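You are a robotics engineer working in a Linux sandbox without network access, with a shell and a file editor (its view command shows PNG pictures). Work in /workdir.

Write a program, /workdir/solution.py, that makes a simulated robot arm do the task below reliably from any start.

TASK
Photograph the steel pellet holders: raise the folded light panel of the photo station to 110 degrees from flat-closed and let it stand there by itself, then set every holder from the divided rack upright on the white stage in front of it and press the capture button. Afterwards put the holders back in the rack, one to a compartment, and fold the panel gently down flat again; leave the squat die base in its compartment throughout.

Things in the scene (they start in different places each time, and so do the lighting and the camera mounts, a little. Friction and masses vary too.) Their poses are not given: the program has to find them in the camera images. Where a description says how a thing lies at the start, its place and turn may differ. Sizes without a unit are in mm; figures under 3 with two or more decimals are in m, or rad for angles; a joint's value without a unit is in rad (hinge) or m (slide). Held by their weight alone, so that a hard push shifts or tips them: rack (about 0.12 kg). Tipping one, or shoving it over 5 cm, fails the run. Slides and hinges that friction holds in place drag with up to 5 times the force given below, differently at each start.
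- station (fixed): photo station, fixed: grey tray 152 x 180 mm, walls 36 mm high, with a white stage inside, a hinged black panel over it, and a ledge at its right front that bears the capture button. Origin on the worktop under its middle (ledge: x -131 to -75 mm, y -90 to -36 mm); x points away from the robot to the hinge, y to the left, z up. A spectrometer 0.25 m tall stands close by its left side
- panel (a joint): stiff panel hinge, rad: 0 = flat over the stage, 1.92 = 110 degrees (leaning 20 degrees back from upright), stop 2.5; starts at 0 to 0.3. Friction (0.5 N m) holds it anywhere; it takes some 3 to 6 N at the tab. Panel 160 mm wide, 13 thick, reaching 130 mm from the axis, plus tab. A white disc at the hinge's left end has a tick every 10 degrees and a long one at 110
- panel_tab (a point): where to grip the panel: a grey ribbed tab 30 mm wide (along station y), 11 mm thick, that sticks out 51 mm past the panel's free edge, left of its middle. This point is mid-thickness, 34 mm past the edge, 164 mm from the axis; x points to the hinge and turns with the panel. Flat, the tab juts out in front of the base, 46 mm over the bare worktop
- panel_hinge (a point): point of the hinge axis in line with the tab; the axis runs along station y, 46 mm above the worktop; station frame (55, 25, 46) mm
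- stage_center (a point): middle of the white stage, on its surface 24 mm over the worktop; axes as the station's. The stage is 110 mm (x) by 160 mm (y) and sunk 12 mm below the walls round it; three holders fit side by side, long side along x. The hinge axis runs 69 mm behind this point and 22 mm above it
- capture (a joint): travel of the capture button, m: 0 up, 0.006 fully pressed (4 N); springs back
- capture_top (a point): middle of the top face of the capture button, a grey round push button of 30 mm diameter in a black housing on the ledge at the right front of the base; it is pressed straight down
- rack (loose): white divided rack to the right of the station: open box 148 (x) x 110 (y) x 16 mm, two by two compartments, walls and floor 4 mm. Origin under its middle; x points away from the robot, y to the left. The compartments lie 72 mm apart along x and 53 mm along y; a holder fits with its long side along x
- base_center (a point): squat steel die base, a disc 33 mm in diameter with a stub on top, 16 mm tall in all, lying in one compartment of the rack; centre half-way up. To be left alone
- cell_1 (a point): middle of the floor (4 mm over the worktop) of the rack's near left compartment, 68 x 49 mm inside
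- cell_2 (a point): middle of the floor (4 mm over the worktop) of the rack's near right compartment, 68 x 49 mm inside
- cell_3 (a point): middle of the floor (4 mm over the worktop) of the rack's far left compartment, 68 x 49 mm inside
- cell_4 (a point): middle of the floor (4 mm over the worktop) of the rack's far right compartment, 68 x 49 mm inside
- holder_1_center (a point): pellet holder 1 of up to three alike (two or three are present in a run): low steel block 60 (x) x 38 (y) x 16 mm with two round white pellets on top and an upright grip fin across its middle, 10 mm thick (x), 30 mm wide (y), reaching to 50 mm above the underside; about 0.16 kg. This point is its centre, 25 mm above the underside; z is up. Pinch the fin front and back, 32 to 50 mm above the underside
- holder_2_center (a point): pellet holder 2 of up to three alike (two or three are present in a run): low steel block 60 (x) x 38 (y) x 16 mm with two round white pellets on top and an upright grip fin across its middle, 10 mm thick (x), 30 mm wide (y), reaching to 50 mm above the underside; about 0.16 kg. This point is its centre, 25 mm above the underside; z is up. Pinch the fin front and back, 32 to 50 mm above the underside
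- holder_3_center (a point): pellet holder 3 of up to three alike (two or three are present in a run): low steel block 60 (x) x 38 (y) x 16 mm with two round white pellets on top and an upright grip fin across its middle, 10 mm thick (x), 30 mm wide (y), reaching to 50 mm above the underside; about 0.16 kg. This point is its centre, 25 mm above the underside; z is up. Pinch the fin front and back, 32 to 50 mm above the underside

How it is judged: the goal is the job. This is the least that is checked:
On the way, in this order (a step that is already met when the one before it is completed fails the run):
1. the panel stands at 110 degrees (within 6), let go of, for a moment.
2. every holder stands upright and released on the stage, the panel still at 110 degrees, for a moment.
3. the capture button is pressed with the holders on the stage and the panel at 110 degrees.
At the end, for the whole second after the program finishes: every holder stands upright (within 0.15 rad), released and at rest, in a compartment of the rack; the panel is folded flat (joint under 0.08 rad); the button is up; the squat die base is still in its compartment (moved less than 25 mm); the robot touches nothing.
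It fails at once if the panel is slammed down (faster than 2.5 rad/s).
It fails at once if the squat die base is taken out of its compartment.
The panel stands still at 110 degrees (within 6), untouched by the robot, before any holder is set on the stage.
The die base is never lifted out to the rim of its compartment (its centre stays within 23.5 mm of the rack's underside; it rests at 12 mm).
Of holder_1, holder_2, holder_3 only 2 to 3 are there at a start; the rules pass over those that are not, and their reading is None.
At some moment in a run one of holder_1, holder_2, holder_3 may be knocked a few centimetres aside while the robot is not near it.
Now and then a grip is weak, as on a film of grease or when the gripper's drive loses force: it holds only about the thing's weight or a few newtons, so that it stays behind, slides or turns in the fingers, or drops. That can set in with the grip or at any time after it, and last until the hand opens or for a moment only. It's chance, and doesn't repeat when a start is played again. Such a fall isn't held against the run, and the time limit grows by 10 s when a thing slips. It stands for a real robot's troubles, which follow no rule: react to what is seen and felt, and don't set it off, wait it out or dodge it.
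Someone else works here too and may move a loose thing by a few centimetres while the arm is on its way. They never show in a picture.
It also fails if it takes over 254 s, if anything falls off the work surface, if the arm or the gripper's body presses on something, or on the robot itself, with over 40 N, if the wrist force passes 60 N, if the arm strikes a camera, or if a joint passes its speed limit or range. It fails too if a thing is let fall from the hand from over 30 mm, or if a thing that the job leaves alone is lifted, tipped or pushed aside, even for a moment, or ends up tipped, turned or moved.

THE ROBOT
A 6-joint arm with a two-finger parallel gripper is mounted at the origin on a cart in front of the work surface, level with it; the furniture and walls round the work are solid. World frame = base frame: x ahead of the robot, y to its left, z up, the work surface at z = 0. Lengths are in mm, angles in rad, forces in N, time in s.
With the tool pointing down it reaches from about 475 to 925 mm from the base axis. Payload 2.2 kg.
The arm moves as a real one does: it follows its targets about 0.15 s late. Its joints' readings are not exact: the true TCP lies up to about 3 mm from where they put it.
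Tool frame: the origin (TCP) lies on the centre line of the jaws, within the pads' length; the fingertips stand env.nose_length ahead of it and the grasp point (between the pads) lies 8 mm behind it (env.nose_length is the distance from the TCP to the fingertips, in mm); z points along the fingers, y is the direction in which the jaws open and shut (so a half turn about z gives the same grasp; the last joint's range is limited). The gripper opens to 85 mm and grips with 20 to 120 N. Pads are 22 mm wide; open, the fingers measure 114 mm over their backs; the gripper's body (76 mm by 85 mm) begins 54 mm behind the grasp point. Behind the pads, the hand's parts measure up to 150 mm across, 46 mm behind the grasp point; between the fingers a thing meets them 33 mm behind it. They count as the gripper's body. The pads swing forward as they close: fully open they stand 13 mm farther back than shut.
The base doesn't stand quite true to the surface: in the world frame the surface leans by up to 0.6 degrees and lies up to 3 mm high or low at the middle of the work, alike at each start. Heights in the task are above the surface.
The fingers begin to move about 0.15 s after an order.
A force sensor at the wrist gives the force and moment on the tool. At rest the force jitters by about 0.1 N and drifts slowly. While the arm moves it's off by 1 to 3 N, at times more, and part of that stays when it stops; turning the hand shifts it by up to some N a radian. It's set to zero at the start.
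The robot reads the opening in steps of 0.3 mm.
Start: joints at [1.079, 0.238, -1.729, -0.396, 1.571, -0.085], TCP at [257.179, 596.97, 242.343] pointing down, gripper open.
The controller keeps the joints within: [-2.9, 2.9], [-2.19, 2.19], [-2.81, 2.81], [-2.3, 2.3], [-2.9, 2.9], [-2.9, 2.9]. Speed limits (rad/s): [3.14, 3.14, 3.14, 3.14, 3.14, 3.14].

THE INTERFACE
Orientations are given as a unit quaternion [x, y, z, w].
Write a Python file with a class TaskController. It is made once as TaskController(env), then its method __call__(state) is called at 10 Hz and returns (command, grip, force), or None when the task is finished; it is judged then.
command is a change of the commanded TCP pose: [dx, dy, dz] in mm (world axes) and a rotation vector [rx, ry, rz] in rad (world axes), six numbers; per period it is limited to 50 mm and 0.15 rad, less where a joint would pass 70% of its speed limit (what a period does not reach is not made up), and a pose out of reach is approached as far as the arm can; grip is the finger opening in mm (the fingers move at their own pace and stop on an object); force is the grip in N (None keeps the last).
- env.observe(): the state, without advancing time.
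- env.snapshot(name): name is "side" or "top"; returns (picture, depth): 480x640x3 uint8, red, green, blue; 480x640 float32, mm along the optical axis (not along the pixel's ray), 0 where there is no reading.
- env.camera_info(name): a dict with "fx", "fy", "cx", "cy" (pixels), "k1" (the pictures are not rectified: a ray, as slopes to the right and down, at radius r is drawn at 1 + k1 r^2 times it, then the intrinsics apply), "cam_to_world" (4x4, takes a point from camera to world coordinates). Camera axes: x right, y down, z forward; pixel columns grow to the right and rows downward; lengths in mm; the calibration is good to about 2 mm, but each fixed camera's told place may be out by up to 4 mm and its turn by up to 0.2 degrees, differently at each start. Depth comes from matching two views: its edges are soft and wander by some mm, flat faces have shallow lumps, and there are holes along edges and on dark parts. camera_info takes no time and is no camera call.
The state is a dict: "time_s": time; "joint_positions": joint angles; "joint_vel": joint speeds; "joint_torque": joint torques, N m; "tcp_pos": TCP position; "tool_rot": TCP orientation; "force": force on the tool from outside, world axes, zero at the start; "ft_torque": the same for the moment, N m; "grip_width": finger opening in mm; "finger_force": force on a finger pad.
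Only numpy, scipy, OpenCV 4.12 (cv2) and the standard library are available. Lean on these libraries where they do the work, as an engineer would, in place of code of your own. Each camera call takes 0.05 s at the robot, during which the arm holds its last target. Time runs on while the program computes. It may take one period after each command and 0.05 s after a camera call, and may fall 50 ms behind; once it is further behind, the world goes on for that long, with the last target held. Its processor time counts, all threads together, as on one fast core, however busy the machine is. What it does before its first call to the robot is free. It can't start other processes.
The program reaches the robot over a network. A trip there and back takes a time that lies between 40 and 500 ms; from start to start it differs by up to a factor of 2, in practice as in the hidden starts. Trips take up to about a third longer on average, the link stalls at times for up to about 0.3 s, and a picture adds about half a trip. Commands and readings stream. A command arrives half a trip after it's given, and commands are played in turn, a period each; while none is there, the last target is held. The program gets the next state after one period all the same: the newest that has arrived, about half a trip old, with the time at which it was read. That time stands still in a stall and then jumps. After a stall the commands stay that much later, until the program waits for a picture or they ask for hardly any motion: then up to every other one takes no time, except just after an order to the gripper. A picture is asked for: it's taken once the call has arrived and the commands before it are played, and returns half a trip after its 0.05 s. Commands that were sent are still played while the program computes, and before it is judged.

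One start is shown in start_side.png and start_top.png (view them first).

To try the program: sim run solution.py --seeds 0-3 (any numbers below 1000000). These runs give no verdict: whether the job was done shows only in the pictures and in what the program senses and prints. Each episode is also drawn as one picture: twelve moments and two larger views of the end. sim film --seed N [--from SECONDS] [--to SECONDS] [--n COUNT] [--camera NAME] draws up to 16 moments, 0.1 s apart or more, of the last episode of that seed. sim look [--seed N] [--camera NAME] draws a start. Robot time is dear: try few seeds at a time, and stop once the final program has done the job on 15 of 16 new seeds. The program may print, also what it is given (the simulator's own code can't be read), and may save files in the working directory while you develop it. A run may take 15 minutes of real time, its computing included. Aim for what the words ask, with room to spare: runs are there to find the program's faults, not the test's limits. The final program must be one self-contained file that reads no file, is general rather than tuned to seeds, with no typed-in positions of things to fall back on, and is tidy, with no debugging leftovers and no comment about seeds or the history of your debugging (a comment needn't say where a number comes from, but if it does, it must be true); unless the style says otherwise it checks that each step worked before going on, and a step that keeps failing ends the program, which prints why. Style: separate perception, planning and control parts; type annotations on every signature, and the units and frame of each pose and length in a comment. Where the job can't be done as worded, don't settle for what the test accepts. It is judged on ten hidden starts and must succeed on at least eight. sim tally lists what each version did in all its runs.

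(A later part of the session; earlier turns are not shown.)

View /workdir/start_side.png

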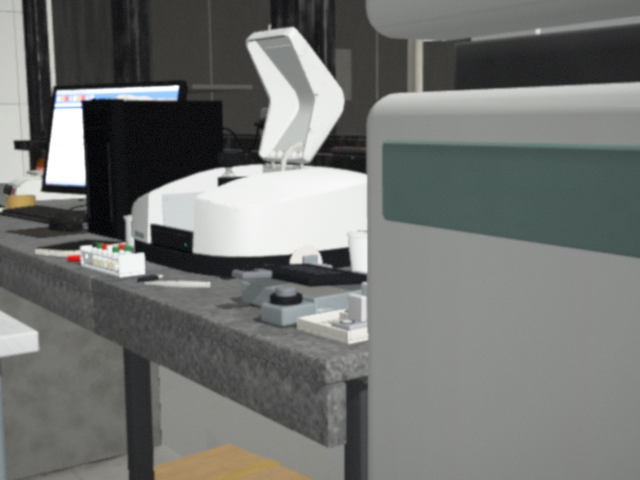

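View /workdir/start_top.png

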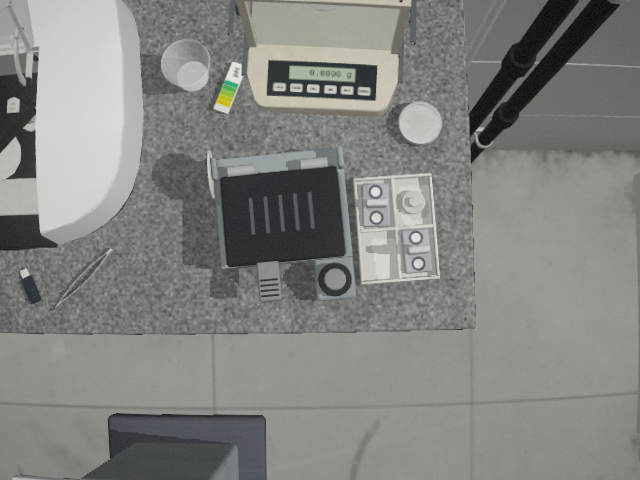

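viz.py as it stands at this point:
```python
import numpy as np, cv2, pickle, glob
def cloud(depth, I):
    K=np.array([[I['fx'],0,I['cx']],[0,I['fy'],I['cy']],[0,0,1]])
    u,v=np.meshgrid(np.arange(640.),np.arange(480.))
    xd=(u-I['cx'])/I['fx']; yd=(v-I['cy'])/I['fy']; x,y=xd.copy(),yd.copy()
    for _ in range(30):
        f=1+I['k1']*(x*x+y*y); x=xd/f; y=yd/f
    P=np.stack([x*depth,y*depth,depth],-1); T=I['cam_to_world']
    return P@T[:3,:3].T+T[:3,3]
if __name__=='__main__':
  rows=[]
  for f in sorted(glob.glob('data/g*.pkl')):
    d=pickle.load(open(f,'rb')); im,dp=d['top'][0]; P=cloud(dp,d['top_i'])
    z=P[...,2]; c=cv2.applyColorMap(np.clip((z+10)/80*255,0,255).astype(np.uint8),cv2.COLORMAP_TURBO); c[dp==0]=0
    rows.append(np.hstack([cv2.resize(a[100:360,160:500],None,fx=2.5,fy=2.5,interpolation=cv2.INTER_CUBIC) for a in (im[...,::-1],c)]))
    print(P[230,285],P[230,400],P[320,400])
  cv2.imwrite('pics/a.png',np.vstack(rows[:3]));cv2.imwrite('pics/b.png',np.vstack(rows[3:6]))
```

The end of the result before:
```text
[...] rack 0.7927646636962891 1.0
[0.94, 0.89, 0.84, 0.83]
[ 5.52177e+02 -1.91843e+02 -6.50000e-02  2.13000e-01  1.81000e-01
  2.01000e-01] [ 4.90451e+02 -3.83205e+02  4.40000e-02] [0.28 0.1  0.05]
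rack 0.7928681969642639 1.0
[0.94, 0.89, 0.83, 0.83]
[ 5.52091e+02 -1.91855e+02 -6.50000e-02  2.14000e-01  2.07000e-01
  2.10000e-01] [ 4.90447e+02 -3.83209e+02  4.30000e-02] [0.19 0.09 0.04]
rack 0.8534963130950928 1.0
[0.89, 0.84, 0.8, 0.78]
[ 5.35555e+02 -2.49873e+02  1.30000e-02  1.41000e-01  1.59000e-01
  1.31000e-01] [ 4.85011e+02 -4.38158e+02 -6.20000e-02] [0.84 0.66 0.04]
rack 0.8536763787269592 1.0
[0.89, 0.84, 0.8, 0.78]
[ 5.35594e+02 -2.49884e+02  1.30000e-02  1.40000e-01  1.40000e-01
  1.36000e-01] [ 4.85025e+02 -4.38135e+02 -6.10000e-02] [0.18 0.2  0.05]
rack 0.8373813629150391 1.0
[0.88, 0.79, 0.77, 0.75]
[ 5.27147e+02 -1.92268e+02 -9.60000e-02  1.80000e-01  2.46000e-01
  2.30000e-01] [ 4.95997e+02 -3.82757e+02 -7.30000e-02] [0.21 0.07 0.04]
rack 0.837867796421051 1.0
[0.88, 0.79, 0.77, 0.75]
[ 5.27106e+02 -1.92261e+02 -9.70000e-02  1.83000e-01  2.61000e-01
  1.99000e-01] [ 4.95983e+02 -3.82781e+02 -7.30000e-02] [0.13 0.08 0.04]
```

```bash
cd /workdir; cat > parts/4_ctrl.py <<'E'
# ======================================================================================
# Control (all positions are the TCP's, mm, world frame; the tool points down)
# ======================================================================================

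PERIOD = 0.1  # s
TRAVEL_SPEED = 350.0  # mm/s, peak
TURN_SPEED = 1.2  # rad/s, peak
MIN_GRIP = 20.0  # N
UP = np.array([0.0, 0.0, 1.0])


def pointing_down(yaw: float) -> Rotation:
    """Tool orientation in the world frame; at yaw 0 (rad) the jaws open along world y."""
    return Rotation.from_euler("xz", [np.pi, yaw])


def eased(periods: float) -> Array:
    """Shares of a way, one per period, that start and end at rest; `periods` at peak speed."""
    u = np.linspace(0.0, 1.0, max(3, int(np.ceil(1.5 * periods))) + 1)[1:]
    return 3 * u**2 - 2 * u**3


class Arm:
    """Motion primitives. Each is a generator that yields one command per period."""

    def __init__(self, state: State) -> None:
        self.state = state
        self.target = self.position  # mm, world frame: where the commands so far lead
        self.rotation = Rotation.from_quat(state["tool_rot"])  # the same for the orientation
        self.opening = 85.0  # mm
        self.squeeze = MIN_GRIP  # N
        self.bias = np.zeros(3)  # N, world axes

    @property
    def position(self) -> Array:
        """The measured TCP, mm, world frame."""
        return np.array(self.state["tcp_pos"], float)

    @property
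    def force(self) -> Array:
        """The force on the tool since the last tare, N, world axes."""
        return self.state["force"] - self.bias

    @property
    def width(self) -> float:
        """The measured finger opening, mm."""
        return float(self.state["grip_width"])

    def step(self, goal: Array, rotation: Optional[Rotation] = None) -> Steps:
        """Command `goal` (mm, world frame) for one period."""
        rotation = self.rotation if rotation is None else rotation
        command = np.concatenate([goal - self.target, (rotation * self.rotation.inv()).as_rotvec()])
        self.target, self.rotation = np.array(goal, float), rotation
        yield command

    def hold(self, seconds: float) -> Steps:
        """Keep still until readings are `seconds` newer."""
        end = self.state["time_s"] + seconds - PERIOD / 2
        while self.state["time_s"] < end:
            yield from self.step(self.target)

    def move(self, goal: Array, yaw: Optional[float] = None, speed: float = TRAVEL_SPEED) -> Steps:
        """Go straight to `goal` (mm, world frame) at up to `speed` (mm/s), turning to `yaw` (rad)."""
        start, first = self.target, self.rotation
        turn = np.zeros(3) if yaw is None else (pointing_down(yaw) * first.inv()).as_rotvec()
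        seconds = max(np.linalg.norm(goal - start) / speed, np.linalg.norm(turn) / TURN_SPEED)
        for share in eased(seconds / PERIOD):
            yield from self.step(start + share * (goal - start), Rotation.from_rotvec(share * turn) * first)

    def settle(self, tolerance: float = 0.7) -> Steps:
        """Wait until the arm is within `tolerance` (mm) of its target, or has stopped short of it."""
        end = self.state["time_s"] + 1.5
        while self.state["time_s"] < end and np.linalg.norm(self.position - self.target) > tolerance:
            yield from self.step(self.target)

    def synchronise(self) -> Steps:
        """Come to rest in free space and take the measured pose as the commanded one."""
        yield from self.hold(1.3)
        self.target, self.rotation = self.position, Rotation.from_quat(self.state["tool_rot"])

    def tare(self) -> Steps:
        """Settle and take the present force as zero."""
        yield from self.settle()
        readings = []
        for _ in range(3):
            yield from self.step(self.target)
            readings.append(self.state["force"])
        self.bias = np.median(readings, axis=0)

    def feel(self, goal: Array, limit: float, lead: float) -> Steps:
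        """Creep to `goal` (mm, world frame) until something pushes back with `limit` (N).

        The target never runs more than `lead` (mm) ahead of the last reading, which bounds
        the force however late readings are. Returns where contact was, or None.
        """
        start = self.target
        length = float(np.linalg.norm(goal - start))
        way = (goal - start) / length
        sent, moved_at = 0.0, self.state["time_s"]
        while True:
            done = float((self.position - start) @ way)
            if -self.force @ way > limit or self.state["time_s"] > moved_at + 2.0:
                contact = self.position
                yield from self.step(start + done * way)
                return contact
            if done > length - 0.5:
                return None
            ahead = min(length, sent + lead / 3, done + lead)
            if ahead > sent + 0.05:
                sent, moved_at = ahead, self.state["time_s"]
            yield from self.step(start + sent * way)

    def fingers(self, opening: float, squeeze: float = MIN_GRIP) -> Steps:
        """Send the fingers to `opening` (mm) with `squeeze` (N) and wait until they stop."""
        self.opening, self.squeeze = opening, squeeze
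        first, began = self.width, self.state["time_s"]
        while self.state["time_s"] < began + 1.6:
            before = self.width
            yield from self.hold(PERIOD)
            started = abs(self.width - first) > 1.0 or abs(self.width - opening) < 1.0
            if started and abs(self.width - before) < 0.5:
                return


E
cat > parts/ex2.py <<'E'
import pickle
class TaskController:
    def __init__(s, env): cv2.setNumThreads(1); s.env=env; s.arm=None; s.log=[]; s.pics=[]; s.tag=''
    def __call__(s, st):
        if s.arm is None: s.arm=Arm(st); s.g=s.run()
        s.arm.state=st
        c=next(s.g,None)
        s.log.append((st,s.arm.target.copy(),s.arm.force,s.tag))
        if c is None:
            pickle.dump((s.log,s.pics,s.env.camera_info('top')),open('/workdir/data/ex2.pkl','wb')); return None
        return c,s.arm.opening,s.arm.squeeze
    def look(s,tag):
        p=s.env.snapshot('top'); s.pics.append((tag,p,s.env.snapshot('side'))); return View(*p,s.env.camera_info('top'))
    def run(s):
        a=s.arm; S,th=find_station(s.look('start')); print(S,th)
        yield from a.synchronise(); print(a.target)
        off=np.zeros(3); W=lambda p:S.place(p)+off
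        a.opening=0
        yield from a.move(np.array([330,450,340.]),0.9); yield from a.move(np.array([500,50,340.]),0.2)
        yield from a.move(W([-158,-63,200]),S.yaw); yield from a.move(W([-158,-63,25]))
        s.tag='tare'; yield from a.tare(); s.tag='x'
        c=yield from a.feel(W([-128,-63,25]),3,2.5); print('x',S.local(c))
        off+=S.turn([S.local(c)[0]+11+131,0,0]); yield from a.hold(.4)
        s.tag=''; yield from a.move(W([-158,-63,25])); yield from a.move(W([-158,-63,140])); a.opening=58
        tcp=lambda t:W(on_panel(t,TAB_RADIUS,25))-8*UP
        yield from a.move(tcp(th)+50*UP); yield from a.settle(2);yield from a.move(tcp(th),speed=80); yield from a.tare(); s.tag='y'
        c=yield from a.feel(tcp(th)+S.turn([0,25,0]),3,2.5); print('y',S.local(c),a.width)
        off+=S.turn([0,S.local(c-off)[1]-25-(a.width-30)/2,0]); print(off); yield from a.hold(.4)
        s.tag=''; yield from a.move(tcp(th))
        for t1 in (0.8,1.45,PANEL_OPEN):
            yield from a.tare(); s.tag='grip'; yield from a.fingers(0,40); s.tag='arc'
            dr=dy=0
            for u in eased(abs(t1-th)/.035):
                t=th+u*(t1-th); f=a.force; er=S.turn([-np.cos(t),0,np.sin(t)]); ey=S.turn([0,1,0])
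                db=lambda x:np.sign(x)*max(abs(x)-3,0)
                dr+=.012*db(f@er); dy+=.012*db(f@ey)
                yield from a.step(tcp(t)+dr*er+dy*ey)
                if np.linalg.norm(f)>40: print('abort'); return
            print(dr,dy); s.tag='end'; yield from a.settle(); s.tag='open'; yield from a.fingers(50); s.tag=''; th=t1
            yield from a.move(a.target+50*UP); yield from a.move(W([-200,-110,270])); yield from a.settle(3); s.look(th)
            if t1<1.9:
                yield from a.move(tcp(th)+50*UP); yield from a.settle(); yield from a.move(tcp(th),speed=80)
        a.opening=0
        yield from a.move(W([-24,0,150]),S.yaw-np.pi/2); yield from a.move(W([-24,0,44])); yield from a.tare(); s.tag='z'
        c=yield from a.feel(W([-24,0,25]),3,2.5); print('z',c[2]-35); yield from a.hold(.4); s.tag=''
        yield from a.move(W([-24,0,100])); yield from a.move(W([-103,-63,100])); yield from a.move(W([-103,-63,78])); yield from a.tare(); s.tag='b'
        c=yield from a.feel(W([-103,-63,45]),9,2.5); print('b',c[2]-11); yield from a.hold(.4); s.tag=''
        yield from a.move(W([-103,-63,100]))
E
cat parts/1_head.py parts/2_perc.py parts/4_ctrl.py parts/ex2.py > ex2.py; sim run ex2.py --seeds 0; cat > sh.py <<'E'
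import pickle,numpy as np,cv2
np.set_printoptions(suppress=True,linewidth=200)
l,p,I=pickle.load(open('data/ex2.pkl','rb'))
for i,(st,t,f,tag) in enumerate(l):
    if tag and (tag not in ('arc',) or i%2==0) and (tag not in 'xyzb' or np.abs(f).max()>1 or i%4==0): print(tag,round(st['time_s'],1),(t-st['tcp_pos']).round(1),st['tcp_pos'].round(1),f.round(1),round(st['grip_width'],1),round(st['finger_force'],1))
from viz import cloud
r=[]
for tag,(im,dp),sd in p[1:]:
    z=cloud(dp,I)[...,2]; c=cv2.applyColorMap(np.clip((z+10)/240*255,0,255).astype(np.uint8),cv2.COLORMAP_TURBO); c[dp==0]=0
    r.append(np.vstack([cv2.resize(a[80:340,160:360],None,fx=3,fy=3,interpolation=cv2.INTER_CUBIC) for a in (im[...,::-1],c)]))
cv2.imwrite('pics/a.png',np.hstack(r))
E
python3 sh.py
```

View /workdir/pics/a.png

```text
seed 0: ran (72.38 s, 0.26 s of it while the program computed)
  peaks (forces smoothed over 0.04 s; joint_speed as a share of its limit): {'wrist_N': 39.35, 'joint_speed': 0.46}; upsets: ['holder_1 knocked at 39.7 s']
  printed:
    Pose(x=np.float64(547.0351899403735), y=np.float64(-212.1217475057166), yaw=np.float64(-0.04399212909170341)) 0.1485481255965262
    [256.61130877 596.00082401 241.35580833]
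    x [-145.47385046  -62.06766997]
    y [-110.17107258   37.11391026] 57.903999999999996
    [-3.55132491 -1.6835386   0.        ]
    1.0834936036171747 -0.4590758066714689
    5.022696717231167 0.7206457964381914
    0.9292408331266737 0.028427667425436873
    z -3.1171807512704
    b 43.56502148886127
seed 0 drawn, picture: /workdir/pics/film_8_0.png
1 run
tare 6.5 [ -1.4  -0.  -35.8] [ 387.8 -268.1   60.8] [ 4.5 -4.1 -1. ] 0.0 0.0
tare 6.5 [ -0.6  -0.6 -15.7] [ 387.  -267.5   40.7] [ 2.9 -5.9 -1.3] 0.0 0.0
tare 6.7 [-0.3 -0.8 -5.5] [ 386.7 -267.3   30.5] [ 5.2 -4.8 -0.9] 0.0 0.0
tare 6.8 [-0.6 -0.6 -2.6] [ 387.  -267.5   27.6] [ 4.7 -4.7  0.1] 0.0 0.0
tare 6.8 [-0.8 -0.5 -1.9] [ 387.2 -267.6   26.9] [ 4.9 -4.7  0.3] 0.0 0.0
tare 6.9 [-0.8 -0.6 -1.6] [ 387.2 -267.6   26.6] [ 4.6 -4.5  0.1] 0.0 0.0
tare 7.0 [-0.7 -0.6 -1.4] [ 387.1 -267.5   26.4] [ 4.6 -4.7  0.2] 0.0 0.0
tare 7.2 [-0.6 -0.7 -1.2] [ 387.  -267.4   26.2] [ 4.5 -4.4  0.1] 0.0 0.0
tare 7.2 [-0.6 -0.8 -1.1] [ 387.  -267.4   26.1] [ 4.5 -4.5 -0.1] 0.0 0.0
tare 7.3 [-0.5 -0.8 -1.1] [ 386.9 -267.3   26.1] [ 4.7 -4.4  0.2] 0.0 0.0
tare 7.5 [-0.5 -0.8 -1. ] [ 386.9 -267.3   26. ] [ 4.7 -4.5  0.2] 0.0 0.0
tare 7.5 [-0.5 -0.8 -1. ] [ 386.9 -267.3   26. ] [ 4.7 -4.2  0.1] 0.0 0.0
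tare 7.7 [-0.5 -0.8 -1. ] [ 386.9 -267.3   26. ] [ 4.6 -4.7  0.1] 0.0 0.0
tare 7.8 [-0.5 -0.8 -1. ] [ 386.9 -267.3   26. ] [ 4.6 -4.5 -0. ] 0.0 0.0
tare 7.8 [-0.5 -0.8 -1. ] [ 386.9 -267.3   26. ] [ 4.6 -4.6 -0. ] 0.0 0.0
tare 8.0 [-0.5 -0.8 -1. ] [ 386.9 -267.3   26. ] [ 4.7 -4.5  0. ] 0.0 0.0
tare 8.1 [-0.5 -0.9 -1. ] [ 386.9 -267.3   26. ] [ 4.7 -4.4 -0.1] 0.0 0.0
tare 8.2 [-0.5 -0.9 -1. ] [ 386.9 -267.3   26. ] [ 4.7 -4.4  0.1] 0.0 0.0
x 8.4 [ 2.  -1.  -0.9] [ 386.9 -267.2   25.9] [-0.3 -0.2  0.2] 0.0 0.0
x 8.8 [ 2.  -1.4 -0.8] [ 389.4 -267.    25.8] [-0.2 -0.  -0.4] 0.0 0.0
x 9.2 [ 2.1 -1.1 -1. ] [ 392.6 -267.4   26. ] [-0.1 -0.2  0.1] 0.0 0.0
x 9.7 [ 2.2 -1.1 -1. ] [ 395.8 -267.5   26. ] [ 0.1 -0.6  0.1] 0.0 0.0
x 10.1 [ 2.4 -1.1 -0.9] [ 398.9 -267.7   25.9] [-2.3  0.5  1.5] 0.0 1.1
x 10.2 [-0.  -0.9 -0.7] [ 399.  -267.7   25.7] [-7.7  1.9  6.4] 0.0 3.9
x 10.2 [-0.1 -0.9 -0.5] [ 399.  -267.8   25.5] [-11.7   2.9  10. ] 0.0 5.7
x 10.3 [-0.1 -0.8 -0.3] [ 399.  -267.8   25.3] [-13.5   3.3  11.6] 0.0 6.7
x 10.4 [-0.1 -0.8 -0.3] [ 399.  -267.8   25.3] [-13.5   3.4  11.6] 0.0 6.8
x 10.6 [-0.1 -0.8 -0.3] [ 399.  -267.8   25.3] [-13.4   3.3  11.7] 0.0 6.8
y 15.7 [-0.2  2.3 -0.8] [ 437.9 -181.2   63.1] [ 0.5 -0.5 -0.3] 57.9 0.0
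y 16.0 [0.  2.  0.1] [ 437.9 -177.6   62.2] [ 0.2 -0.3 -0.1] 57.9 0.0
y 16.4 [-0.4  2.4 -0.8] [ 438.4 -174.6   63.1] [-0.5 -0.4 -0.1] 57.9 0.0
y 16.9 [-0.4  2.  -1. ] [ 438.6 -170.9   63.3] [ 0.2 -0.2 -0.1] 57.9 0.0
y 16.9 [-0.4  2.2 -1. ] [ 438.6 -170.3   63.3] [ 0.8 -2.9 -1.8] 57.9 1.2
y 17.1 [-0.5  0.  -1.1] [ 438.6 -170.2   63.3] [ 2.8 -7.  -5.1] 57.9 3.2
y 17.1 [-0.5 -0.1 -1.1] [ 438.6 -170.1   63.4] [ 4.7 -9.8 -8.1] 57.9 4.7
y 17.2 [-0.6 -0.1 -1.2] [ 438.7 -170.1   63.5] [  4.4 -10.4  -8. ] 57.9 5.1
y 17.4 [-0.5 -0.1 -1.2] [ 438.6 -170.1   63.5] [  4.7 -10.6  -8.1] 57.9 5.1
y 17.4 [-0.5 -0.1 -1.2] [ 438.6 -170.1   63.5] [  4.4 -10.4  -7.8] 57.9 5.1
grip 19.8 [-0.6 -1.  -1. ] [ 438.1 -183.2   63.3] [0. 0. 0.] 57.9 0.0
grip 19.9 [-0.6 -1.  -1. ] [ 438.1 -183.1   63.3] [-0.   0.1  0. ] 57.9 0.0
grip 19.9 [-0.6 -1.  -1. ] [ 438.1 -183.1   63.3] [-0.   0.   0.2] 57.9 0.0
grip 20.1 [-0.6 -1.  -1. ] [ 438.1 -183.1   63.3] [-0.  -0.  -0.1] 53.3 0.0
grip 20.1 [-0.6 -1.  -1. ] [ 438.1 -183.1   63.3] [ 0.2 -0.1  0.1] 38.5 0.0
grip 20.2 [-0.5 -0.  -1.3] [ 438.  -184.1   63.6] [-5.3 -4.2  2.3] 29.0 43.7
arc 20.4 [-0.3 -0.   0.2] [ 438.  -184.1   63.6] [-4.2 -3.4  3.8] 29.0 44.0
arc 20.6 [ 0.4 -0.1  4.5] [ 438.  -184.1   63.6] [-4.2 -3.5  4.8] 29.0 44.1
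arc 20.9 [ 1.8 -0.3 10.4] [ 438.  -184.1   64.2] [ 5.7 -7.8 -8. ] 29.0 42.6
arc 21.0 [ 3.5 -0.4 14.7] [ 438.6 -184.1   68.2] [  8.3  -6.6 -11.3] 29.0 42.2
arc 21.2 [ 5.7 -0.7 17.7] [ 439.7 -184.1   74.6] [  9.5  -7.  -12.4] 29.0 42.0
arc 21.4 [ 8.1 -1.  20.1] [ 441.4 -184.1   82.3] [  6.3  -7.3 -12.5] 29.0 42.0
arc 21.6 [10.8 -1.3 22.1] [ 443.6 -184.    90.4] [  3.3  -6.  -12.2] 29.0 42.0
arc 21.9 [13.2 -1.6 22.8] [ 446.8 -184.    99.6] [ -0.1  -5.8 -10.1] 29.0 42.2
arc 22.1 [15.4 -1.8 23.2] [ 450.5 -184.1  108.3] [-7.  -4.2 -8.5] 29.0 42.4
arc 22.1 [19.3 -2.1 26.9] [ 452.5 -184.1  112.5] [-9.9 -2.6 -7.6] 29.0 42.5
arc 22.4 [19.2 -2.3 23.8] [ 457.9 -184.1  122.3] [-17.8  -0.1  -2.4] 29.0 43.0
arc 22.6 [20.4 -2.4 24.3] [ 461.  -184.2  127. ] [-24.8   1.1   1.3] 29.0 43.5
arc 22.9 [18.1 -2.4 21. ] [ 465.9 -184.3  133.9] [-32.    5.9   9.6] 29.0 44.2
arc 23.1 [13.5 -2.3 16.2] [ 471.1 -184.4  140.2] [-35.    7.3  13.1] 29.0 44.5
end 23.1 [11.1 -2.3 13.4] [ 473.5 -184.4  143. ] [-31.8   8.2  12.2] 29.0 44.3
end 23.2 [ 9.1 -2.2 11.2] [ 475.5 -184.4  145.3] [-27.    6.    7.6] 29.0 43.9
end 23.4 [ 7.6 -2.2  9.5] [ 477.  -184.4  147. ] [-24.2   6.3   6.9] 29.0 43.7
end 23.4 [ 6.7 -2.2  8.4] [ 477.9 -184.4  148.1] [-20.1   4.7   3.2] 29.0 43.3
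end 23.6 [ 6.3 -2.2  7.9] [ 478.3 -184.4  148.5] [-18.5   4.3   2.2] 29.0 43.2
end 23.6 [ 6.3 -2.2  7.9] [ 478.4 -184.4  148.6] [-18.2   3.7   1.5] 29.0 43.1
end 23.8 [ 6.2 -2.2  7.9] [ 478.4 -184.4  148.6] [-18.2   3.9   1.4] 29.0 43.1
end 23.8 [ 6.2 -2.2  7.8] [ 478.4 -184.4  148.6] [-18.    3.8   1.4] 29.0 43.1
end 23.9 [ 6.3 -2.2  7.9] [ 478.3 -184.4  148.5] [-17.8   3.8   1.3] 29.0 43.1
end 24.1 [ 6.2 -2.2  7.9] [ 478.4 -184.4  148.6] [-17.9   3.8   1.3] 29.0 43.1
end 24.1 [ 6.2 -2.2  7.9] [ 478.4 -184.4  148.6] [-17.9   3.7   1.3] 29.0 43.1
end 24.1 [ 6.2 -2.2  7.9] [ 478.4 -184.4  148.6] [-17.9   3.7   1.3] 29.0 43.1
end 24.4 [ 6.2 -2.2  7.9] [ 478.4 -184.4  148.6] [-17.8   3.8   1.3] 29.0 43.1
end 24.4 [ 6.3 -2.2  7.9] [ 478.4 -184.4  148.6] [-17.8   3.7   1.2] 29.0 43.1
end 24.6 [ 6.2 -2.2  7.9] [ 478.4 -184.4  148.6] [-17.8   3.7   1.2] 29.0 43.1
open 24.6 [ 6.2 -2.2  7.8] [ 478.4 -184.4  148.6] [-18.    3.8   1.4] 29.0 43.1
open 24.8 [ 6.2 -2.2  7.8] [ 478.4 -184.4  148.6] [-18.    3.7   1.3] 29.0 43.1
open 24.9 [ 6.3 -2.2  7.9] [ 478.3 -184.4  148.6] [-18.    3.7   1.3] 29.0 43.1
open 24.9 [ 2.8 -2.7  4.8] [ 481.8 -183.9  151.6] [0.6 0.4 0.6] 36.2 0.0
open 25.0 [-0.3 -2.9  1.6] [ 484.9 -183.8  154.9] [ 0.2 -0.1 -0.1] 49.0 0.0
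open 25.1 [-0.5 -2.2  0.6] [ 485.1 -184.4  155.8] [-0.2 -0.2  0.1] 50.0 0.0
grip 32.4 [-0.6 -1.1 -1. ] [ 486.  -185.2  156.6] [-0.1  0.   0.1] 50.0 0.0
grip 32.5 [-0.6 -1.1 -1. ] [ 486.  -185.1  156.6] [ 0.1 -0.  -0.1] 50.0 0.0
grip 32.6 [-0.6 -1.1 -1. ] [ 486.  -185.2  156.6] [-0.1 -0.1  0.3] 50.0 0.0
grip 32.7 [-0.6 -1.1 -1. ] [ 486.  -185.2  156.6] [0.1 0.2 0. ] 44.1 0.0
grip 32.8 [-0.9 -1.7 -1. ] [ 486.3 -184.6  156.6] [-0.2  7.4  3.2] 29.3 8.7
grip 32.9 [-0.9 -1.6 -1.2] [ 486.2 -184.6  156.8] [-6.1  0.6  7.2] 27.6 41.9
arc 33.1 [ 0.2 -1.5  0. ] [ 486.2 -184.7  156.8] [-5.4  2.7  7.8] 27.6 42.0
arc 33.3 [ 3.2 -1.7  3.1] [ 486.2 -184.7  156.8] [-5.5  2.5  8. ] 27.6 42.0
arc 33.5 [ 8.3 -1.9  7.5] [ 486.2 -184.7  156.9] [-3.7  1.4  2.6] 27.6 41.4
arc 33.7 [14.6 -2.1 12.8] [ 486.6 -184.8  157. ] [-13.    3.6   0.7] 27.6 40.5
arc 33.9 [17.5 -2.2 14. ] [ 491.6 -185.   161.8] [-23.9   8.9  13.5] 27.6 41.0
arc 34.1 [18.9 -2.3 13.4] [ 499.1 -185.1  168.8] [-30.6  11.2  21.9] 27.6 41.5
arc 34.3 [18.4 -2.5 10.7] [ 509.4 -185.2  177.4] [-27.3  10.6  22.6] 27.6 41.7
arc 34.5 [18.4 -2.7  8.6] [ 519.8 -185.3  184.6] [-21.3   9.3  18.4] 27.6 41.4
arc 34.7 [18.1 -3.   6.7] [ 530.4 -185.3  190.8] [-18.9   7.3  19.1] 27.6 41.3
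arc 34.9 [17.  -3.3  4.7] [ 541.2 -185.5  196. ] [-14.    4.8  12.3] 27.6 40.1
arc 35.1 [15.1 -3.5  2.9] [ 551.5 -185.6  200. ] [-13.2   3.8  15. ] 27.6 40.4
arc 35.3 [12.2 -3.6  1.4] [ 561.1 -185.8  203. ] [-12.1   4.5  14.7] 27.6 39.5
arc 35.5 [ 8.5 -3.7  0.3] [ 569.2 -185.9  205.1] [-11.2   3.5  12.9] 27.6 38.8
arc 35.7 [ 4.  -3.6 -0.5] [ 575.2 -186.   206.3] [-10.7   3.6  11.3] 27.3 38.7
end 35.8 [ 1.8 -3.6 -0.9] [ 577.4 -186.1  206.7] [-10.1   4.2  11. ] 27.3 38.5
end 35.9 [ 0.4 -3.5 -1.2] [ 578.8 -186.1  207. ] [-10.    3.6  11.2] 27.3 38.4
end 36.0 [-0.4 -3.5 -1.3] [ 579.6 -186.1  207.1] [-9.9  3.7 11.1] 27.3 38.4
end 36.1 [-0.6 -3.5 -1.3] [ 579.8 -186.1  207.1] [-10.    3.6  10.8] 27.3 38.4
end 36.2 [-0.7 -3.5 -1.4] [ 579.9 -186.1  207.1] [-9.9  3.4 10.9] 27.3 38.4
end 36.3 [-0.7 -3.5 -1.4] [ 579.9 -186.1  207.2] [-9.8  3.6 10.9] 27.3 38.4
end 36.4 [-0.7 -3.5 -1.4] [ 579.9 -186.1  207.2] [-9.8  3.6 10.9] 27.3 38.4
end 36.5 [-0.7 -3.5 -1.4] [ 579.9 -186.1  207.2] [-10.    3.7  10.7] 27.3 38.4
end 36.6 [-0.7 -3.5 -1.4] [ 579.9 -186.1  207.2] [-9.7  3.4 10.7] 27.3 38.4
end 36.7 [-0.7 -3.5 -1.4] [ 579.9 -186.1  207.2] [-9.9  3.6 10.8] 27.3 38.4
end 36.8 [-0.7 -3.5 -1.4] [ 579.9 -186.1  207.2] [-9.9  3.5 10.8] 27.3 38.4
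end 36.9 [-0.7 -3.5 -1.4] [ 579.9 -186.1  207.2] [-9.7  3.6 10.9] 27.3 38.4
end 37.0 [-0.7 -3.5 -1.4] [ 579.9 -186.1  207.2] [-9.8  3.5 10.8] 27.3 38.4
end 37.1 [-0.7 -3.5 -1.4] [ 579.9 -186.1  207.1] [-9.8  3.6 11. ] 27.3 38.4
end 37.2 [-0.7 -3.5 -1.4] [ 579.9 -186.1  207.2] [-9.9  3.6 10.8] 27.3 38.4
open 37.3 [-0.7 -3.5 -1.4] [ 579.9 -186.1  207.2] [-9.8  3.6 10.9] 27.3 38.4
open 37.4 [-0.7 -3.5 -1.4] [ 579.9 -186.1  207.2] [-9.9  3.6 10.9] 27.3 38.4
open 37.5 [-0.7 -3.5 -1.4] [ 579.9 -186.1  207.2] [-9.8  3.5 10.8] 27.3 38.4
open 37.6 [-0.7 -3.9 -0.5] [ 580.  -185.7  206.3] [-0.6  0.2 -0.4] 33.2 0.0
open 37.7 [-0.6 -3.4  0.1] [ 579.8 -186.2  205.6] [-0.3  0.1  0.1] 48.0 0.0
open 37.8 [-0.3 -2.2  0.1] [ 579.5 -187.4  205.7] [-0.3  0.2  0.3] 50.0 0.0
grip 45.6 [-0.6 -1.1 -1. ] [ 580.4 -189.3  201.8] [0. 0. 0.] 50.0 0.0
grip 45.6 [-0.6 -1.1 -1. ] [ 580.4 -189.3  201.8] [0. 0. 0.] 50.0 0.0
grip 45.8 [-0.6 -1.1 -1. ] [ 580.4 -189.3  201.8] [-0.1  0.2 -0. ] 50.0 0.0
grip 45.9 [-0.6 -1.1 -1. ] [ 580.4 -189.3  201.8] [ 0.1  0.1 -0. ] 50.0 0.0
grip 46.0 [-0.6 -1.1 -1. ] [ 580.4 -189.3  201.8] [ 0.1  0.  -0.1] 36.8 0.0
grip 46.1 [-1.7 -4.4 -1.2] [ 581.4 -185.9  202. ] [-5.3 -2.1  6.4] 26.6 40.7
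arc 46.3 [ 0.3 -4.3 -0.9] [ 581.4 -186.2  202. ] [-5.2  0.8  7.5] 26.6 43.0
arc 46.5 [ 5.6 -4.3 -0.2] [ 581.4 -186.4  202. ] [-6.9  3.   8.5] 26.3 39.2
arc 46.7 [12.1 -4.6  0.2] [ 582.8 -186.4  202.2] [-9.   3.8 10.6] 26.3 39.1
arc 46.9 [16.4 -4.9 -0.4] [ 588.4 -186.5  203. ] [-8.2  4.2 10.4] 26.3 41.6
arc 47.1 [19.  -5.2 -1.8] [ 596.5 -186.7  203.8] [-8.5  2.8 11.4] 26.6 43.4
arc 47.3 [21.9 -2.4 -1.3] [ 604.5 -190.   202. ] [-0.2  0.7 -0.9] 13.2 0.0
arc 47.5 [21.1 -1.4 -3. ] [ 615.6 -191.4  201.7] [-0.2  0.3 -0.3] 0.0 0.0
arc 47.7 [18.5 -1.1 -4.7] [ 626.9 -192.2  201.2] [-0.1  0.1 -0.7] 0.0 0.0
arc 47.9 [14.5 -1.4 -5. ] [ 637.3 -192.1  199.4] [ 1.1  0.6 -0.8] 0.0 0.0
arc 48.1 [ 9.5 -1.4 -4.1] [ 645.9 -192.3  197.3] [ 0.2  0.4 -0.4] 0.0 0.0
end 48.3 [ 3.6 -1.1 -2.4] [ 652.3 -192.6  195.4] [-0.1  0.2  0.2] 0.0 0.0
end 48.4 [ 1.5 -1.1 -1.7] [ 654.4 -192.6  194.7] [ 0.3  0.3 -0.1] 0.0 0.0
end 48.5 [ 0.2 -1.  -1.2] [ 655.6 -192.7  194.2] [ 0.5  0.4 -0.3] 0.0 0.0
end 48.6 [-0.3 -1.  -1.1] [ 656.2 -192.7  194.1] [-0.2  0.3  0.2] 0.0 0.0
end 48.7 [-0.5 -1.  -1. ] [ 656.4 -192.7  194. ] [0.  0.2 0.1] 0.0 0.0
end 48.8 [-0.5 -1.  -1. ] [ 656.4 -192.7  194. ] [-0.1  0.2 -0. ] 0.0 0.0
end 48.9 [-0.6 -1.  -1. ] [ 656.4 -192.7  194. ] [0.2 0.1 0.1] 0.0 0.0
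end 49.0 [-0.6 -1.  -1. ] [ 656.5 -192.7  194. ] [ 0.   0.2 -0. ] 0.0 0.0
end 49.1 [-0.6 -1.  -1. ] [ 656.5 -192.7  194. ] [0.2 0.2 0.2] 0.0 0.0
end 49.2 [-0.6 -1.  -1. ] [ 656.4 -192.7  194. ] [-0.1  0.4  0.1] 0.0 0.0
end 49.3 [-0.6 -1.  -1. ] [ 656.4 -192.7  194. ] [-0.1  0.3 -0. ] 0.0 0.0
end 49.4 [-0.6 -1.  -1. ] [ 656.5 -192.7  194. ] [-0.   0.3  0.1] 0.0 0.0
end 49.5 [-0.6 -1.  -1. ] [ 656.5 -192.7  194. ] [0.1 0.2 0.1] 0.0 0.0
end 49.6 [-0.6 -1.  -1. ] [ 656.4 -192.7  194. ] [-0.   0.2  0.1] 0.0 0.0
end 49.7 [-0.6 -1.  -1. ] [ 656.4 -192.7  194. ] [0.2 0.2 0. ] 0.0 0.0
open 49.8 [-0.6 -1.  -1. ] [ 656.5 -192.7  194. ] [-0.1  0.1  0.1] 0.0 0.0
open 49.9 [-0.6 -1.  -1. ] [ 656.5 -192.7  194. ] [0.  0.3 0.1] 0.0 0.0
open 50.0 [-0.6 -1.  -1. ] [ 656.4 -192.7  194. ] [-0.   0.3 -0.1] 0.0 0.0
open 50.1 [-0.6 -1.  -1. ] [ 656.5 -192.7  194. ] [ 0.1  0.3 -0. ] 0.0 0.0
open 50.2 [-0.6 -1.  -1. ] [ 656.5 -192.7  194. ] [-0.   0.4  0. ] 13.2 0.0
open 50.3 [-0.6 -1.  -1. ] [ 656.5 -192.7  194. ] [-0.   0.1  0.1] 28.3 0.0
open 50.4 [-0.6 -1.  -1. ] [ 656.4 -192.7  194. ] [0.  0.3 0.2] 43.1 0.0
open 50.5 [-0.6 -1.  -1. ] [ 656.5 -192.7  194. ] [-0.   0.1  0.1] 50.0 0.0
z 57.6 [-0.6 -1.  -2.5] [ 520.1 -211.8   44.9] [0.1 0.2 0.1] 0.0 0.0
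z 58.0 [-0.6 -1.  -2.5] [ 520.1 -211.7   42.9] [ 0.3 -0.   0.3] 0.0 0.0
z 58.4 [-0.6 -1.  -2.5] [ 520.1 -211.8   40.9] [0.2 0.2 0.2] 0.0 0.0
z 58.8 [-0.6 -1.  -2.5] [ 520.1 -211.8   39. ] [ 0.2  0.5 -0. ] 0.0 0.0
z 59.2 [-0.6 -1.  -2.5] [ 520.1 -211.8   37.1] [0.1 0.3 0. ] 0.0 0.0
z 59.6 [-0.6 -1.  -2.5] [ 520.1 -211.7   35.2] [ 0.2  0.1 -0. ] 0.0 0.0
z 60.0 [-0.6 -1.  -2.5] [ 520.1 -211.8   33.3] [ 0.2  0.2 -0.3] 0.0 0.0
z 60.3 [-0.6 -1.  -2.5] [ 520.1 -211.8   31.9] [-0.9  1.   2.9] 0.0 1.5
z 60.4 [-0.7 -1.   0. ] [ 520.2 -211.8   31.9] [-6.1  3.3  9.1] 0.0 4.6
z 60.5 [-0.8 -1.   0. ] [ 520.3 -211.8   31.9] [-10.5   5.1  15. ] 0.0 7.5
z 60.6 [-0.8 -0.9  0. ] [ 520.3 -211.8   31.8] [-10.7   4.9  15.3] 0.0 7.7
z 60.7 [-0.7 -1.   0. ] [ 520.2 -211.8   31.9] [-8.   3.7 11.1] 0.0 5.7
z 60.8 [-0.7 -1.  -0. ] [ 520.2 -211.8   31.9] [-5.   2.6  9.4] 0.0 4.7
b 64.0 [-0.6 -0.9 -2.5] [ 438.4 -271.4   78.9] [-0.   0.1  0.3] 0.0 0.0
b 64.4 [-0.5 -0.9 -2.5] [ 438.4 -271.3   76.8] [-0.1 -0.1  0.3] 0.0 0.0
b 64.8 [-0.5 -0.9 -2.5] [ 438.3 -271.3   74.9] [0.2 0.1 0.1] 0.0 0.0
b 65.2 [-0.5 -0.9 -2.5] [ 438.3 -271.3   73. ] [ 0.  -0.2 -0.1] 0.0 0.0
b 65.6 [-0.5 -0.9 -2.5] [ 438.4 -271.3   71.5] [ 0.1 -0.1  0.4] 0.0 0.0
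b 66.0 [-0.5 -0.9 -2.5] [ 438.4 -271.3   70. ] [ 0.3 -0.1  0.1] 0.0 0.0
b 66.4 [-0.6 -0.9 -2.5] [ 438.4 -271.3   68.5] [ 0.2 -0.   0.1] 0.0 0.0
b 66.8 [-0.6 -0.9 -2.5] [ 438.4 -271.3   66.9] [ 0.1 -0.1  0. ] 0.0 0.0
b 67.2 [-0.6 -0.9 -2.5] [ 438.4 -271.3   65.3] [ 0.3 -0.   0.3] 0.0 0.0
b 67.6 [-0.6 -0.9 -2.5] [ 438.4 -271.3   63.7] [ 0.1 -0.   0.2] 0.0 0.0
b 68.0 [-0.5 -0.9 -2.5] [ 438.4 -271.3   62.1] [0.2 0.  0.2] 0.0 0.0
b 68.4 [-0.6 -0.9 -2.5] [ 438.4 -271.3   60.6] [-0.7  0.   1.1] 0.0 0.5
b 68.5 [-0.6 -0.9 -2.5] [ 438.4 -271.3   60.2] [-0.4  0.3  1.2] 0.0 0.6
b 68.6 [-0.6 -0.9 -2.5] [ 438.4 -271.3   59.9] [-0.5  0.6  1.3] 0.0 0.7
b 68.7 [-0.6 -0.9 -2.5] [ 438.4 -271.3   59.5] [-0.4  0.7  1.7] 0.0 0.8
b 68.8 [-0.6 -0.9 -2.5] [ 438.4 -271.3   59.1] [-1.   0.9  1.8] 0.0 0.9
b 68.9 [-0.6 -0.9 -2.5] [ 438.4 -271.3   58.7] [-1.   0.7  2. ] 0.0 1.0
b 69.0 [-0.6 -0.9 -2.5] [ 438.4 -271.3   58.4] [-1.2  1.   2.1] 0.0 1.0
b 69.1 [-0.6 -0.9 -2.5] [ 438.4 -271.3   58. ] [-1.1  0.8  2.4] 0.0 1.1
b 69.2 [-0.6 -0.9 -2.5] [ 438.4 -271.3   57.6] [-1.2  0.9  2.5] 0.0 1.2
b 69.3 [-0.6 -0.9 -2.5] [ 438.4 -271.3   57.2] [-1.4  0.9  2.7] 0.0 1.3
b 69.4 [-0.6 -0.9 -2.5] [ 438.4 -271.3   56.9] [-1.1  0.9  2.8] 0.0 1.4
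b 69.5 [-0.6 -0.9 -2.5] [ 438.4 -271.3   56.5] [-1.5  1.   2.9] 0.0 1.5
b 69.6 [-0.6 -0.9 -2.5] [ 438.4 -271.3   56.1] [-1.4  0.9  3.3] 0.0 1.6
b 69.7 [-0.6 -0.9 -2.5] [ 438.4 -271.3   55.7] [-1.3  0.6  3.3] 0.0 1.7
b 69.8 [-0.6 -0.9 -2.5] [ 438.4 -271.3   55.4] [-1.4  1.   3.3] 0.0 1.7
b 69.9 [-0.6 -0.9 -2.5] [ 438.4 -271.3   55. ] [-1.3  1.3  3.8] 0.0 1.8
b 70.0 [-0.6 -0.8 -2.5] [ 438.4 -271.4   54.7] [-2.3  1.8  5.5] 0.0 2.8
b 70.1 [-0.7 -0.8  0. ] [ 438.5 -271.4   54.6] [-5.4  3.6 10. ] 0.0 5.0
b 70.2 [-0.7 -0.8  0.1] [ 438.6 -271.4   54.5] [-7.9  5.  14.3] 0.0 7.0
b 70.3 [-0.8 -0.8  0.2] [ 438.6 -271.4   54.4] [-10.1   6.5  17.1] 0.0 8.5
b 70.4 [-0.8 -0.8  0.1] [ 438.6 -271.4   54.4] [-9.4  6.1 15.7] 0.0 7.8
b 70.5 [-0.7 -0.8 -0. ] [ 438.5 -271.4   54.6] [-4.9  2.8 10.3] 0.0 5.1
```

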